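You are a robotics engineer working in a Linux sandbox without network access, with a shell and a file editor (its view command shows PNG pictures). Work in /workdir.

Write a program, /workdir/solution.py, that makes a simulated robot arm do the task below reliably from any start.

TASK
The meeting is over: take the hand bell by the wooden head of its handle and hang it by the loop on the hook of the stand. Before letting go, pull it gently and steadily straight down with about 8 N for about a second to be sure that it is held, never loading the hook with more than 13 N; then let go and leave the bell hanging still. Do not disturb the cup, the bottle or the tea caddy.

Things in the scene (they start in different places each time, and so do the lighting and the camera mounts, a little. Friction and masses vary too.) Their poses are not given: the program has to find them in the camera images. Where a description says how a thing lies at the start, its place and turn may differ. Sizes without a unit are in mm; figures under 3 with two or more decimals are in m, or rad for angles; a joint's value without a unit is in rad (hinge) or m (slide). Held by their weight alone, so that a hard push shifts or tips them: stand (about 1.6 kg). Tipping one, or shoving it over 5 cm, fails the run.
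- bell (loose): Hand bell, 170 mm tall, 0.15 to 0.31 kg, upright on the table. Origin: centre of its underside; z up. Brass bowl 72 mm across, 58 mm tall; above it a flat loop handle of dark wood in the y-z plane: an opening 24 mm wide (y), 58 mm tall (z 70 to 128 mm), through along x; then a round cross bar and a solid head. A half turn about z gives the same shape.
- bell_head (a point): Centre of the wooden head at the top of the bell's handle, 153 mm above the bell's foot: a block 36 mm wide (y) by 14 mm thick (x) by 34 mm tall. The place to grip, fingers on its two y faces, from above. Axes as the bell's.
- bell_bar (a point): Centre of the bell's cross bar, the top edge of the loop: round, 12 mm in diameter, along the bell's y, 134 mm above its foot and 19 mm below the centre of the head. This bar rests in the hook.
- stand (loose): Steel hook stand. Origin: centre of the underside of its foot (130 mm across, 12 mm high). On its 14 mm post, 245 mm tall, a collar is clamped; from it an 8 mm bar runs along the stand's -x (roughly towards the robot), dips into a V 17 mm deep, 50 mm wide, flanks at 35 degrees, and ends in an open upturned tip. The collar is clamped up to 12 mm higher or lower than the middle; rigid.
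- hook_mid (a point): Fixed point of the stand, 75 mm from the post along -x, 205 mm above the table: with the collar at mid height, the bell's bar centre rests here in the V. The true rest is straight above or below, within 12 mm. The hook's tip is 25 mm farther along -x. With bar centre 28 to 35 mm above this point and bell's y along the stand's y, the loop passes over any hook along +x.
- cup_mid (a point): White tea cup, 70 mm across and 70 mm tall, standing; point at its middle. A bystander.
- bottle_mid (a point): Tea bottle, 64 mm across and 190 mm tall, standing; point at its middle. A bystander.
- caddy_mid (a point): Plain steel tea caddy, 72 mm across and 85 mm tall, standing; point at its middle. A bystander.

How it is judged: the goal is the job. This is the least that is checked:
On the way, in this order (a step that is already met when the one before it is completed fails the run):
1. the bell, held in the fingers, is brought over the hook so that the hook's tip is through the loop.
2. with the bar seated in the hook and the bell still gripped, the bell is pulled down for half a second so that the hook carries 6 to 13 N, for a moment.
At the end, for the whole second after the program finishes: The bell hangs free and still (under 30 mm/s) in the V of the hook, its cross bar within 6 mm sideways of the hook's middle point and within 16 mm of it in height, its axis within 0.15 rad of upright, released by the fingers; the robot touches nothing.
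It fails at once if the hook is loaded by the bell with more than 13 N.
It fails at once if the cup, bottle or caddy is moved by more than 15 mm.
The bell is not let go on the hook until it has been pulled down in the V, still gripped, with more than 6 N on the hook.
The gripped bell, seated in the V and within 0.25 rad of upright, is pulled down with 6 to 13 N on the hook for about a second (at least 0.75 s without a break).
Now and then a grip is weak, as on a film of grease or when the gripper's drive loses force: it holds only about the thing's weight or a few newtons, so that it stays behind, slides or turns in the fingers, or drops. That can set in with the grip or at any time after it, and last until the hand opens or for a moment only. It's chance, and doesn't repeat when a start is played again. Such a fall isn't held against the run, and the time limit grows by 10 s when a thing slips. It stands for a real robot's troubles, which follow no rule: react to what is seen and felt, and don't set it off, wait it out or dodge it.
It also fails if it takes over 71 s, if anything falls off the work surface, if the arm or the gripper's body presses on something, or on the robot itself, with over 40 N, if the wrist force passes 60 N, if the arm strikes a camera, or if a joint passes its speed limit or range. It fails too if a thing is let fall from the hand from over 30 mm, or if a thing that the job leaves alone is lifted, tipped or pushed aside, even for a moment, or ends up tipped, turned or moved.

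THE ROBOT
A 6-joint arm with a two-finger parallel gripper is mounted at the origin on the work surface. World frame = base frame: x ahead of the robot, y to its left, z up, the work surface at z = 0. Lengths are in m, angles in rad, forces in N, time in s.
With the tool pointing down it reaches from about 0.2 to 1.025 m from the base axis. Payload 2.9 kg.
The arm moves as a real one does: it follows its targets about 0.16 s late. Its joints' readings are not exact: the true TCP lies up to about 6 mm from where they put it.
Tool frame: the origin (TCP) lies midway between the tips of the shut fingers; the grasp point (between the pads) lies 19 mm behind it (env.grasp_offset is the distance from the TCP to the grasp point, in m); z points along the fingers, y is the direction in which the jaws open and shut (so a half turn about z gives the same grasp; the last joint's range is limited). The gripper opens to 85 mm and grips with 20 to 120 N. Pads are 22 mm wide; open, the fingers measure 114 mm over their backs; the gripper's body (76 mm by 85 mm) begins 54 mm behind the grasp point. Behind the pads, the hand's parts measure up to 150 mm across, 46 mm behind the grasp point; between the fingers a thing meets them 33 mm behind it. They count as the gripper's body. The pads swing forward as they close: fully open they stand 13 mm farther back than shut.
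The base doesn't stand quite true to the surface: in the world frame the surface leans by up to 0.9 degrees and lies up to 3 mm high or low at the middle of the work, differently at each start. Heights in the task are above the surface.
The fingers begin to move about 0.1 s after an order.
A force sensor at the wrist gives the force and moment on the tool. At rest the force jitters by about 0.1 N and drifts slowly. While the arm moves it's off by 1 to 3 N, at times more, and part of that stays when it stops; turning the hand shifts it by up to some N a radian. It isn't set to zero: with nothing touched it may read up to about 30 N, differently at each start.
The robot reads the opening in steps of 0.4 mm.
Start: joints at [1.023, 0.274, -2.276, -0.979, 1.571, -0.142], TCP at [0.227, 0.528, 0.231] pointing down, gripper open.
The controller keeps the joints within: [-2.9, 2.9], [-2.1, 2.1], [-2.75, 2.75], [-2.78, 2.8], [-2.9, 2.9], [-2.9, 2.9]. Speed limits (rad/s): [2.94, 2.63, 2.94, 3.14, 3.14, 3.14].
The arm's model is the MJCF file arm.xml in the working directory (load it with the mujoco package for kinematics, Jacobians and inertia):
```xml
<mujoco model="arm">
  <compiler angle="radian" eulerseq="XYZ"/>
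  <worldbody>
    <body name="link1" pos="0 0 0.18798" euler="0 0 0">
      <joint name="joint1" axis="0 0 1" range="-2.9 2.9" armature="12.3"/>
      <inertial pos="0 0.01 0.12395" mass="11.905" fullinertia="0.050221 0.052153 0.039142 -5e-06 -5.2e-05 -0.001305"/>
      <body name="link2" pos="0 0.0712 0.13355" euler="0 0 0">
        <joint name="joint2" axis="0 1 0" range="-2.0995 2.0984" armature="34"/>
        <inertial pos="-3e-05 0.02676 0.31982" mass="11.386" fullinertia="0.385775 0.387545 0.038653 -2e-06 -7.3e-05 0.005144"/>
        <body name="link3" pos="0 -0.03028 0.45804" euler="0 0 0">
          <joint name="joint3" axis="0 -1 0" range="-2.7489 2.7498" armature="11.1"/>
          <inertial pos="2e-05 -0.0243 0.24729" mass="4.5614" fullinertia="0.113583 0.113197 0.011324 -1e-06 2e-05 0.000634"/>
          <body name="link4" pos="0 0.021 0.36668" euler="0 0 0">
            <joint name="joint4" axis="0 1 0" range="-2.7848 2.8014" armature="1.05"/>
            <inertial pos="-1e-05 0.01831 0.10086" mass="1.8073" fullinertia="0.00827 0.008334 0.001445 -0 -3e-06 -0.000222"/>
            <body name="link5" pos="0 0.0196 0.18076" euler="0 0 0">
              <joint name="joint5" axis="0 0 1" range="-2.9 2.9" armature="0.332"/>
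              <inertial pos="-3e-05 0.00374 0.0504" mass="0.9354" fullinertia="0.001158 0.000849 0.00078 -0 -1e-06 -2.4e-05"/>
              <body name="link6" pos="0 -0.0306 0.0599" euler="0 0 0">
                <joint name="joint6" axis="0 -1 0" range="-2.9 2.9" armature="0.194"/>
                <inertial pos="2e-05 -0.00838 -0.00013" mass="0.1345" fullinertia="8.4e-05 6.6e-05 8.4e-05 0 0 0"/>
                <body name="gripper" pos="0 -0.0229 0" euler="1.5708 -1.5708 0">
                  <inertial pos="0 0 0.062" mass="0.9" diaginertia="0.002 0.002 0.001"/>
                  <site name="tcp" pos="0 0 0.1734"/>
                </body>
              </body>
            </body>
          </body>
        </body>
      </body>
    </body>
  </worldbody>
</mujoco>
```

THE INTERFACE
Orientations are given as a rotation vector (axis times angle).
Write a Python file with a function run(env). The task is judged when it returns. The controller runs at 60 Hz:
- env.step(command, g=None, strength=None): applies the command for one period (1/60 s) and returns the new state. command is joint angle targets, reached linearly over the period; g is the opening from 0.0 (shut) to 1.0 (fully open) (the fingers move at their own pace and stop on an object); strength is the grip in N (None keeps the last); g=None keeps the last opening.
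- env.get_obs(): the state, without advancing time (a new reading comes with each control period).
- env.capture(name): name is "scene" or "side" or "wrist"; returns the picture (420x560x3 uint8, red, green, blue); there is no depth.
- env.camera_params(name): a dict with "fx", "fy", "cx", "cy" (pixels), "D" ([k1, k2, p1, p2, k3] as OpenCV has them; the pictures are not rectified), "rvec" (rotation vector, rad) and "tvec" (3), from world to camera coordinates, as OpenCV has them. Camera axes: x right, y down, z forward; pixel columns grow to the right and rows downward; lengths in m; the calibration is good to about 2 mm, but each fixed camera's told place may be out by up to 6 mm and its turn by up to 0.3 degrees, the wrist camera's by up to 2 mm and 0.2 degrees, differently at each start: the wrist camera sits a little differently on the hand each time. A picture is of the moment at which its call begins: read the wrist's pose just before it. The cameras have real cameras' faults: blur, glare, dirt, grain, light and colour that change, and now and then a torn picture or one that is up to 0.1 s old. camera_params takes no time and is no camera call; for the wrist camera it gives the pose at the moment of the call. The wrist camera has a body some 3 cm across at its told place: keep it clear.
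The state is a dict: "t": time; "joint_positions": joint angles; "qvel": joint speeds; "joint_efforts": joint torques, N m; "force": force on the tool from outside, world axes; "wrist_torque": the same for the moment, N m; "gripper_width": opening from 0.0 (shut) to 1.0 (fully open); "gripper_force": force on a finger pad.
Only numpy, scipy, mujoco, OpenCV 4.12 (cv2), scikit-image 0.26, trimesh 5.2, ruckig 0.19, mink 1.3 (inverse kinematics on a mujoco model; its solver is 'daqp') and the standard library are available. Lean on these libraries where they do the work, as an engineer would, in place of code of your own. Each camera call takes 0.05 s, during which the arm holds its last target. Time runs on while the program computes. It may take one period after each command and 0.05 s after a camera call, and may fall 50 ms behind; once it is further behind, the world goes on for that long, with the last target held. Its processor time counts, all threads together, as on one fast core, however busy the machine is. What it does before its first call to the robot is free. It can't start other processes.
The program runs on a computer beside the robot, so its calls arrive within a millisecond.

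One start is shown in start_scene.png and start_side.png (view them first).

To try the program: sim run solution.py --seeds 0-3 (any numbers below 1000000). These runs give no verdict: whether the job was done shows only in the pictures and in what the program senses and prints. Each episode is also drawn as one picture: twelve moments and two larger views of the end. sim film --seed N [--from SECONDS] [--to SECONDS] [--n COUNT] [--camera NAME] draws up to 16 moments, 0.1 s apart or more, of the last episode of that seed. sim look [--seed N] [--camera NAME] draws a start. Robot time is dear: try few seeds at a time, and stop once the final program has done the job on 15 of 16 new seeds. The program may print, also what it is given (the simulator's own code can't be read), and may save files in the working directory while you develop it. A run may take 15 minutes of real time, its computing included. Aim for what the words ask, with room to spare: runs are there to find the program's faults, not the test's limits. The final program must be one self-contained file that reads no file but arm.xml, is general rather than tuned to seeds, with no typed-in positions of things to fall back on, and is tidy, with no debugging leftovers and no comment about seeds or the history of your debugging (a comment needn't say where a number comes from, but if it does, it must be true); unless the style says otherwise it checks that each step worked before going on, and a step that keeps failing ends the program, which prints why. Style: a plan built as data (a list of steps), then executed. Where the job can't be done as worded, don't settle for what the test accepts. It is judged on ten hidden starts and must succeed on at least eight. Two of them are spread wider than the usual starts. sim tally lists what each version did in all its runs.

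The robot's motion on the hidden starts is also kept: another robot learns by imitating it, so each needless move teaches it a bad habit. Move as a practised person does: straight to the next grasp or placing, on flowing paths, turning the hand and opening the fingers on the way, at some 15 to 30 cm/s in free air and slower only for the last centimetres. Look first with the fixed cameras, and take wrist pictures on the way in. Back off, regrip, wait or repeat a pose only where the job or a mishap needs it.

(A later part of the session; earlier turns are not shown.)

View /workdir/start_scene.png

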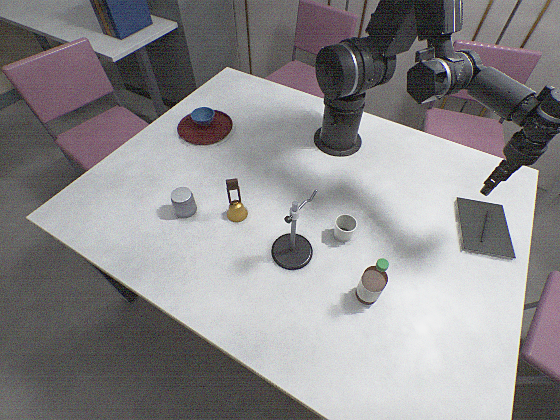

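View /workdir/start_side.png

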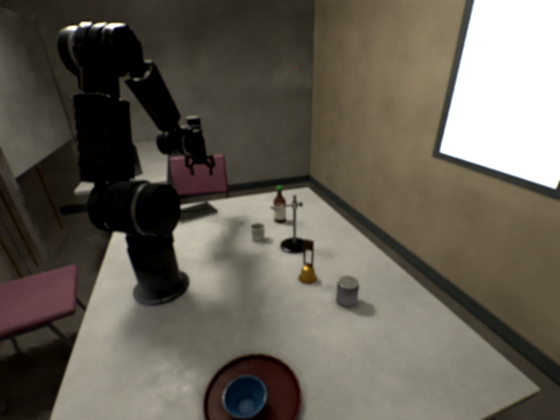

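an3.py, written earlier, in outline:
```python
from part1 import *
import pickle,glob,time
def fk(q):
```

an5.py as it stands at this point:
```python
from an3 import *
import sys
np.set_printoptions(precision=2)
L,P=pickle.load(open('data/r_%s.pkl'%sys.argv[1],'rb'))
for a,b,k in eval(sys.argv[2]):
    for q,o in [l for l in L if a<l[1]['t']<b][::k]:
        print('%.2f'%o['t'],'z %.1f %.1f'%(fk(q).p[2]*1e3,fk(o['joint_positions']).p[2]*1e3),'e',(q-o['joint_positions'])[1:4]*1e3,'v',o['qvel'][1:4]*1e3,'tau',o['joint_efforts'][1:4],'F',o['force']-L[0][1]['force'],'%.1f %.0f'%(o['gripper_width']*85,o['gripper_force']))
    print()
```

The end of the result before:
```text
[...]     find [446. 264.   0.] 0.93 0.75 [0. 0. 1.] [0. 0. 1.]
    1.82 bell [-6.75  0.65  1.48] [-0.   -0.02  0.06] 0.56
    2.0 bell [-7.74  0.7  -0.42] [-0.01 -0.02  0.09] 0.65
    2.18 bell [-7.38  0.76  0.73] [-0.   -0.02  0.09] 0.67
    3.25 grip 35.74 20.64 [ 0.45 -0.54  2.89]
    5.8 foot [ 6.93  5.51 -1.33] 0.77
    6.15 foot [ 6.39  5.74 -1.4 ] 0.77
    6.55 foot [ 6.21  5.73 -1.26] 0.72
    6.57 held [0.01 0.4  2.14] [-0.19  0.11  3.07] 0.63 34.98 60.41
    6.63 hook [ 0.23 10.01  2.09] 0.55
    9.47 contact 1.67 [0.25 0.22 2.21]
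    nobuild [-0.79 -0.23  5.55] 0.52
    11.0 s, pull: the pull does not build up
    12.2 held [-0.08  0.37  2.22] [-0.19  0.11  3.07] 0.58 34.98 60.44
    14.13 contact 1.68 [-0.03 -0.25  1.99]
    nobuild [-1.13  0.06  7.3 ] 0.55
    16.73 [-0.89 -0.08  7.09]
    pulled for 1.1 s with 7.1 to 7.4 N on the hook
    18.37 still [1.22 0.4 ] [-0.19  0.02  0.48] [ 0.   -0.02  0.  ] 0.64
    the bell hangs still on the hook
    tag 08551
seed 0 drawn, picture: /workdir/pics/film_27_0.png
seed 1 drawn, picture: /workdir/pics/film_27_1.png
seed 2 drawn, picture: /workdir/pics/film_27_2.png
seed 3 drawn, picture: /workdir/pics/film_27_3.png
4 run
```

```bash
cd /workdir; cat > an7.py <<'E'
from an3 import *
import sys
np.set_printoptions(precision=2)
for tag,t0 in eval(sys.argv[1]):
    L,P=pickle.load(open('data/r_%s.pkl'%tag,'rb'))
    b=np.mean([o['force'] for _,o in L if t0-.45<o['t']<t0-.2],0);S=[l for l in L if t0-.11<l[1]['t']<t0+float(sys.argv[2])][::int(sys.argv[3])]
    H=fk(S[0][1]['joint_positions']);R=(H.R@np.diag([1,-1,-1])).T
    for q,o in S: print('%.2f'%o['t'],'cmd',(R@(fk(q).p-H.p)*1e3)[::2],'pos',(R@(fk(o['joint_positions']).p-H.p)*1e3)[::2],'e',(q-o['joint_positions'])[1:4]*1e3,'v',np.round(o['qvel'][1:4]*1e3),'tau',o['joint_efforts'][1:4].round(1),'F',R@(o['force']-b),round(o['gripper_force']))
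    print()
E
python an7.py "[('68339',10.68),('77265',11.02),('86313',10.35),('08551',9.47)]" 0.8 3; python an5.py 77265 "[(4.6,5.3,3)]"
```

```text
10.58 cmd [-0.09 -0.63] pos [0. 0.] e [ 1.4  -0.58 -1.97] v [  9.  -4. -13.] tau [  2.9   3.5 -13.4] F [ 0.02 -0.01  0.05] 60
10.63 cmd [-0.09 -0.83] pos [ 0.06 -0.2 ] e [ 1.39 -0.57 -1.95] v [  9.  -3. -15.] tau [  2.9   3.5 -13.4] F [ 0.08 -0.06  0.2 ] 60
10.68 cmd [-0.09 -1.03] pos [ 0.08 -0.39] e [ 1.38 -0.58 -1.88] v [  8.  -1. -14.] tau [  3.1   3.3 -13.3] F [-0.33  0.15  1.27] 60
10.73 cmd [-0.09 -1.03] pos [ 0.13 -0.5 ] e [ 1.   -0.44 -1.12] v [  7.  -3. -13.] tau [  3.3   3.1 -13. ] F [-0.98 -0.08  2.39] 60
10.78 cmd [-0.09 -1.03] pos [ 0.17 -0.65] e [ 0.61 -0.33 -0.56] v [  6.  -2. -10.] tau [  3.    2.9 -12.8] F [-1.68 -0.32  3.8 ] 60
10.83 cmd [-0.09 -1.03] pos [ 0.2  -0.73] e [ 0.36 -0.27 -0.15] v [ 4. -1. -6.] tau [  3.3   2.7 -12.6] F [-1.98 -0.3   4.65] 61
10.88 cmd [-0.09 -1.03] pos [ 0.24 -0.72] e [ 0.3  -0.26  0.06] v [ 2. -0. -2.] tau [  4.    2.5 -12.6] F [-2.23 -0.29  5.21] 61
10.93 cmd [-0.09 -1.03] pos [ 0.24 -0.75] e [ 0.25 -0.23  0.11] v [-1. -0. -0.] tau [  4.7   2.4 -12.6] F [-2.1  -0.32  5.16] 61
10.98 cmd [-0.09 -1.03] pos [ 0.22 -0.77] e [ 0.22 -0.18  0.19] v [ 0. -1. -1.] tau [  5.2   2.3 -12.5] F [-2.04 -0.23  5.28] 61
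11.03 cmd [-0.09 -1.03] pos [ 0.23 -0.75] e [ 0.25 -0.19  0.19] v [ 1. -0. -0.] tau [  5.4   2.3 -12.5] F [-2.21 -0.22  5.33] 61
11.08 cmd [-0.09 -1.03] pos [ 0.2  -0.82] e [ 0.17 -0.15  0.17] v [ 0. -1. -1.] tau [  5.4   2.3 -12.5] F [-2.13 -0.05  5.31] 61
11.13 cmd [-0.09 -1.06] pos [ 0.17 -0.82] e [ 0.29 -0.13  0.06] v [ 0. -1. -1.] tau [  5.6   2.2 -12.4] F [-2.01 -0.06  5.61] 61
11.18 cmd [-0.09 -1.08] pos [ 0.17 -0.85] e [ 0.25 -0.15  0.03] v [ 2. -1. -0.] tau [  5.7   2.2 -12.4] F [-2.47  0.13  5.69] 61
11.23 cmd [-0.09 -1.09] pos [ 0.15 -0.91] e [ 0.21 -0.13 -0.01] v [ 1. -0.  1.] tau [  5.7   2.1 -12.5] F [-2.38  0.24  6.14] 61
11.28 cmd [-0.09 -1.11] pos [ 0.14 -0.91] e [ 0.24 -0.15 -0.09] v [ 1.  1. -1.] tau [  5.9   1.9 -12.5] F [-2.75  0.05  6.28] 61
11.33 cmd [-0.09 -1.12] pos [ 0.15 -0.95] e [ 0.18 -0.19 -0.09] v [ 1.  0. -0.] tau [  5.8   1.8 -12.6] F [-3.    0.06  6.53] 61
11.38 cmd [-0.09 -1.12] pos [ 0.14 -0.97] e [ 0.17 -0.17 -0.12] v [ 1.  0. -1.] tau [  6.    1.6 -12.6] F [-3.02  0.03  6.81] 61
11.43 cmd [-0.09 -1.12] pos [ 0.12 -1.02] e [ 0.09 -0.17 -0.12] v [1. 0. 1.] tau [  6.    1.5 -12.7] F [-2.95  0.22  7.04] 61

10.92 cmd [-0.34 -0.91] pos [0. 0.] e [ 1.49 -1.11 -1.91] v [  9.  -7. -13.] tau [  2.4  -0.4 -13.2] F [ 0.31 -0.08  0.26] 60
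10.97 cmd [-0.34 -1.11] pos [-0.22 -0.4 ] e [ 1.44 -0.69 -1.88] v [  8. -13. -12.] tau [  2.4   2.  -13.3] F [0.01 0.02 0.28] 60
11.02 cmd [-0.34 -1.31] pos [-0.44 -0.78] e [ 1.45 -0.25 -1.87] v [  9. -10. -17.] tau [  2.5   3.3 -13.2] F [-0.01 -0.15  1.47] 60
11.07 cmd [-0.34 -1.33] pos [-0.45 -0.94] e [ 1.07  0.01 -1.06] v [  8.  -3. -17.] tau [  3.    2.7 -12.5] F [-0.33 -0.02  3.31] 61
11.12 cmd [-0.34 -1.34] pos [-0.36 -1.01] e [ 0.76  0.05 -0.41] v [ 5.  0. -8.] tau [  2.9   2.2 -12.4] F [-1.06  0.15  4.22] 61
11.17 cmd [-0.34 -1.37] pos [-0.32 -1.08] e [ 0.57  0.03 -0.2 ] v [ 4.  0. -5.] tau [  3.2   2.1 -12.4] F [-1.49  0.16  5.19] 61
11.22 cmd [-0.34 -1.37] pos [-0.29 -1.13] e [0.41 0.   0.  ] v [ 2.  1. -3.] tau [  3.8   2.1 -12.3] F [-1.8   0.39  5.81] 61
11.27 cmd [-0.34 -1.37] pos [-0.29 -1.15] e [0.35 0.03 0.09] v [ 1. -1. -2.] tau [  4.4   2.1 -12.3] F [-1.99  0.38  5.86] 61
11.32 cmd [-0.34 -1.38] pos [-0.28 -1.18] e [0.3  0.02 0.11] v [ 1. -1. -1.] tau [  4.9   2.1 -12.3] F [-2.06  0.41  6.16] 61
11.37 cmd [-0.34 -1.39] pos [-0.29 -1.19] e [0.3  0.04 0.11] v [ 0. -0. -0.] tau [  5.1   2.1 -12.2] F [-2.1   0.39  6.26] 61
11.42 cmd [-0.34 -1.39] pos [-0.26 -1.19] e [ 0.25 -0.01  0.15] v [ 1.  1. -2.] tau [  5.3   2.1 -12.2] F [-2.19  0.4   6.43] 61
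11.47 cmd [-0.34 -1.39] pos [-0.27 -1.21] e [ 0.22 -0.    0.16] v [ 1.  0. -1.] tau [  5.3   2.1 -12.1] F [-2.    0.33  6.58] 61
11.52 cmd [-0.34 -1.39] pos [-0.27 -1.23] e [ 0.2  -0.    0.16] v [ 1.  1. -2.] tau [  5.4   2.2 -12.1] F [-2.12  0.31  6.94] 61
11.57 cmd [-0.34 -1.39] pos [-0.28 -1.24] e [0.19 0.01 0.18] v [ 1.  0. -1.] tau [  5.5   2.2 -12. ] F [-2.16  0.35  6.99] 61
11.62 cmd [-0.34 -1.39] pos [-0.29 -1.26] e [0.15 0.01 0.17] v [ 0.  0. -1.] tau [  5.6   2.2 -12. ] F [-2.22  0.43  7.23] 61
11.67 cmd [-0.34 -1.39] pos [-0.28 -1.29] e [0.08 0.02 0.23] v [-0.  1. -1.] tau [  5.6   2.2 -11.9] F [-2.17  0.3   7.32] 61
11.72 cmd [-0.34 -1.39] pos [-0.29 -1.3 ] e [0.07 0.02 0.21] v [1. 0. 0.] tau [  5.7   2.2 -12. ] F [-2.13  0.3   7.46] 61
11.77 cmd [-0.34 -1.4 ] pos [-0.3  -1.31] e [0.11 0.03 0.15] v [ 0.  0. -0.] tau [  5.7   2.2 -12. ] F [-2.09  0.33  7.49] 61
11.82 cmd [-0.34 -1.4 ] pos [-0.3  -1.29] e [0.16 0.01 0.11] v [-1. -1.  0.] tau [  5.8   2.1 -12. ] F [-2.13  0.32  7.39] 61

10.25 cmd [-0.14 -0.61] pos [0. 0.] e [ 1.45 -0.56 -2.02] v [  9.  -3. -14.] tau [  4.4   2.9 -13.5] F [ 0.11 -0.13 -0.09] 60
10.30 cmd [-0.14 -0.81] pos [ 0.03 -0.18] e [ 1.47 -0.58 -1.98] v [ 10.  -2. -14.] tau [  4.4   2.8 -13.4] F [ 0.31 -0.01  0.28] 60
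10.35 cmd [-0.14 -1.01] pos [ 0.08 -0.33] e [ 1.46 -0.65 -1.91] v [  9.  -3. -15.] tau [  4.7   2.5 -13.2] F [ 0.34 -0.02  0.88] 60
10.40 cmd [-0.14 -1.01] pos [ 0.12 -0.46] e [ 1.03 -0.49 -1.14] v [  8.  -2. -15.] tau [  4.6   2.1 -12.9] F [ 0.5  -0.04  1.42] 60
10.45 cmd [-0.14 -1.04] pos [ 0.19 -0.58] e [ 0.7  -0.46 -0.61] v [  7.  -2. -11.] tau [  3.8   1.8 -12.7] F [ 0.82 -0.02  2.02] 60
10.50 cmd [-0.14 -1.08] pos [ 0.2  -0.69] e [ 0.48 -0.42 -0.35] v [ 5. -0. -7.] tau [  4.    1.5 -12.5] F [ 0.74 -0.11  2.79] 60
10.55 cmd [-0.14 -1.13] pos [ 0.22 -0.73] e [ 0.47 -0.4  -0.23] v [ 3.  0. -5.] tau [  4.9   1.2 -12.5] F [ 0.76 -0.08  3.19] 60
10.60 cmd [-0.14 -1.13] pos [ 0.26 -0.74] e [ 0.35 -0.43 -0.04] v [ 2. -1. -2.] tau [  5.5   1.  -12.4] F [ 0.6  -0.23  3.66] 60
10.65 cmd [-0.14 -1.13] pos [ 0.26 -0.8 ] e [ 0.25 -0.37  0.11] v [ 1. -1. -4.] tau [  5.8   0.9 -12.3] F [ 0.77 -0.18  3.97] 60
10.70 cmd [-0.14 -1.14] pos [ 0.23 -0.79] e [ 0.32 -0.29  0.16] v [ 1. -2. -1.] tau [  6.2   0.8 -12.2] F [ 0.93 -0.    4.23] 60
10.75 cmd [-0.14 -1.16] pos [ 0.23 -0.81] e [ 0.27 -0.32  0.19] v [ 0. -1.  0.] tau [  6.4   0.7 -12.1] F [ 0.96 -0.01  4.38] 60
10.80 cmd [-0.14 -1.16] pos [ 0.24 -0.84] e [ 0.24 -0.28  0.22] v [ 1. -0.  0.] tau [  6.7   0.5 -12. ] F [ 0.98 -0.05  4.83] 60
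10.85 cmd [-0.14 -1.16] pos [ 0.2  -0.88] e [ 0.22 -0.21  0.23] v [ 1.  1. -1.] tau [  6.8   0.4 -11.9] F [ 1.1  -0.06  4.99] 60
10.90 cmd [-0.14 -1.16] pos [ 0.19 -0.92] e [ 0.14 -0.24  0.24] v [ 0. -1. -2.] tau [  6.8   0.2 -11.8] F [1.17 0.03 5.31] 60
10.95 cmd [-0.14 -1.16] pos [ 0.2  -0.92] e [ 0.16 -0.23  0.22] v [ 1. -0. -2.] tau [  7.    0.1 -11.8] F [ 1.2  -0.    5.56] 60
11.00 cmd [-0.14 -1.16] pos [ 0.19 -0.9 ] e [ 0.18 -0.21  0.27] v [ 0. -1. -1.] tau [  7.1  -0.1 -11.7] F [1.25 0.08 5.71] 61
11.05 cmd [-0.14 -1.16] pos [ 0.19 -0.95] e [ 0.12 -0.21  0.25] v [ 0.  0. -1.] tau [  7.2  -0.2 -11.6] F [1.37 0.1  5.9 ] 61
11.10 cmd [-0.14 -1.16] pos [ 0.18 -0.95] e [ 0.08 -0.22  0.27] v [-0. -1. -0.] tau [  7.3  -0.3 -11.5] F [1.33 0.13 6.09] 61

9.37 cmd [-0.09 -0.65] pos [0. 0.] e [ 1.59 -0.52 -2.01] v [ 10.   1. -15.] tau [  3.8   0.  -13.2] F [-0.17 -0.08  0.06] 60
9.42 cmd [-0.09 -0.85] pos [ 0.07 -0.16] e [ 1.57 -0.69 -2.07] v [ 10.   1. -13.] tau [  3.8  -0.7 -13.2] F [-0.33  0.    0.21] 60
9.47 cmd [-0.09 -1.05] pos [ 0.16 -0.29] e [ 1.54 -0.85 -2.02] v [  9.  -1. -13.] tau [  3.9  -1.5 -13.2] F [-0.88  0.12  1.08] 60
9.52 cmd [-0.09 -1.05] pos [ 0.25 -0.41] e [ 1.07 -0.83 -1.34] v [  9.   0. -12.] tau [  3.8  -2.4 -13.1] F [-1.9   0.44  2.21] 61
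9.57 cmd [-0.09 -1.05] pos [ 0.31 -0.51] e [ 0.68 -0.81 -0.78] v [  7.  -5. -13.] tau [  3.2  -2.2 -13. ] F [-2.17  0.51  3.8 ] 61
9.62 cmd [-0.09 -1.05] pos [ 0.23 -0.66] e [ 0.41 -0.44 -0.11] v [  3.  -9. -14.] tau [  3.7  -0.1 -12.3] F [-1.68 -0.29  5.25] 61
9.67 cmd [-0.09 -1.05] pos [ 0.11 -0.79] e [ 0.26 -0.05  0.36] v [ 1. -5. -6.] tau [  4.8   0.3 -11.8] F [-1.03 -0.48  6.08] 61
9.72 cmd [-0.09 -1.05] pos [ 0.07 -0.83] e [0.22 0.06 0.48] v [-0. -1. -1.] tau [  5.7  -0.3 -11.8] F [-0.75 -0.42  6.04] 61
9.77 cmd [-0.09 -1.05] pos [ 0.07 -0.81] e [0.26 0.07 0.49] v [1. 1. 1.] tau [  6.1  -0.4 -11.7] F [-0.89 -0.37  6.13] 61
9.82 cmd [-0.09 -1.05] pos [ 0.09 -0.8 ] e [0.26 0.04 0.51] v [0. 0. 1.] tau [  6.5  -0.3 -11.5] F [-0.94 -0.44  6.06] 61
9.87 cmd [-0.09 -1.05] pos [ 0.08 -0.81] e [0.27 0.06 0.49] v [ 0. -1. -2.] tau [  6.9  -0.3 -11.4] F [-0.9  -0.36  5.95] 61
9.92 cmd [-0.09 -1.05] pos [ 0.08 -0.8 ] e [0.28 0.07 0.51] v [-1. -0.  1.] tau [  7.3  -0.2 -11.2] F [-1.03 -0.34  6.05] 61
9.97 cmd [-0.09 -1.05] pos [ 0.08 -0.81] e [0.24 0.05 0.5 ] v [ 0. -1.  1.] tau [  7.8  -0.2 -11.1] F [-1.05 -0.46  5.97] 61
10.02 cmd [-0.09 -1.05] pos [ 0.09 -0.81] e [0.24 0.05 0.5 ] v [ 0. -0. -0.] tau [  8.2  -0.1 -10.9] F [-0.8  -0.35  5.88] 61
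10.07 cmd [-0.09 -1.05] pos [ 0.09 -0.77] e [0.3  0.04 0.5 ] v [ 0. -1.  1.] tau [  8.6  -0.1 -10.7] F [-0.94 -0.27  5.97] 61
10.12 cmd [-0.09 -1.06] pos [ 0.09 -0.82] e [0.25 0.03 0.47] v [-0. -0.  1.] tau [  9.1  -0.1 -10.6] F [-1.13 -0.37  5.93] 61
10.17 cmd [-0.09 -1.06] pos [ 0.08 -0.82] e [0.26 0.05 0.45] v [-1. -0. -0.] tau [  9.7  -0.  -10.4] F [-0.78 -0.37  5.89] 61
10.22 cmd [-0.09 -1.06] pos [ 0.08 -0.8 ] e [0.3  0.07 0.5 ] v [1. 1. 0.] tau [ 10.2   0.  -10.3] F [-0.97 -0.35  5.95] 61
10.27 cmd [-0.09 -1.06] pos [ 0.09 -0.78] e [0.33 0.04 0.46] v [-0.  0.  1.] tau [ 10.7   0.  -10.1] F [-1.1  -0.41  5.95] 61

4.62 z 135.7 138.2 e [ 8.3  -0.03 -6.03] v [ 62.31   0.66 -63.13] tau [-21.9   -6.86 -12.53] F [-0.08 -0.03 -0.17] 58.6 0
4.67 z 135.7 137.8 e [ 6.14 -0.04 -3.54] v [ 27.17  -0.54 -38.67] tau [ -8.81  -7.   -12.58] F [-0.12 -0.18 -0.07] 51.3 0
4.72 z 135.7 137.7 e [ 5.28 -0.02 -2.06] v [ 11.99   0.27 -22.43] tau [  1.7   -7.06 -12.6 ] F [-0.15 -0.02  0.07] 44.1 0
4.77 z 135.7 137.9 e [ 4.91 -0.12 -0.9 ] v [  8.74  -4.31 -34.43] tau [  8.93  -7.09 -11.17] F [ 1.3  -1.05  4.57] 37.6 20
4.82 z 135.7 137.9 e [ 4.56 -0.01  0.09] v [ 7.2   0.69 -8.76] tau [ 12.4   -7.14 -11.21] F [ 0.72 -0.17  5.83] 37.3 20
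4.87 z 137.3 137.9 e [-0.62  0.38  3.99] v [  7.25  -1.25 -15.1 ] tau [  9.49  -7.11 -10.03] F [ 0.22  0.63 10.83] 36.9 24
4.92 z 140.4 137.9 e [-8.26  3.2   9.82] v [ 1.46 -0.54 -2.06] tau [-23.9   -5.63  -7.89] F [-1.22  1.53 14.09] 36.9 29
4.97 z 143.0 137.9 e [-14.59   8.14  17.84] v [ 0.44 -1.49 -1.99] tau [-64.37   1.56  -3.28] F [-2.02  2.02 17.65] 36.5 34
5.02 z 145.8 137.9 e [-27.93   8.69  33.7 ] v [-11.97  -4.16   8.88] tau [-111.44   11.63    4.88] F [-2.05  2.2  17.21] 36.1 39
5.07 z 150.6 138.1 e [-46.38  10.55  53.98] v [-79.76   0.78 143.59] tau [-147.23   19.01    7.67] F [ 3.89 -2.83 16.88] 35.7 44
5.12 z 157.3 138.3 e [-67.48  14.35  74.28] v [-182.06   -0.8   341.32] tau [-175.     27.21    4.22] F [ 0.15 -0.26 -0.42] 35.4 50
5.17 z 165.8 139.3 e [-89.55  19.65  94.84] v [-304.04   16.89  449.89] tau [-196.97   34.36    1.72] F [-0.29 -0.1  -3.13] 35.4 55
5.22 z 176.0 142.8 e [-110.71   25.77  118.25] v [-442.1    52.61  563.77] tau [-207.87   37.81    3.21] F [-0.37  0.46 -3.61] 35.4 60
5.27 z 187.3 148.5 e [-127.96   32.17  139.9 ] v [-577.6    94.71  711.81] tau [-207.36   39.45    3.94] F [-0.08  0.14 -3.95] 35.4 60
```

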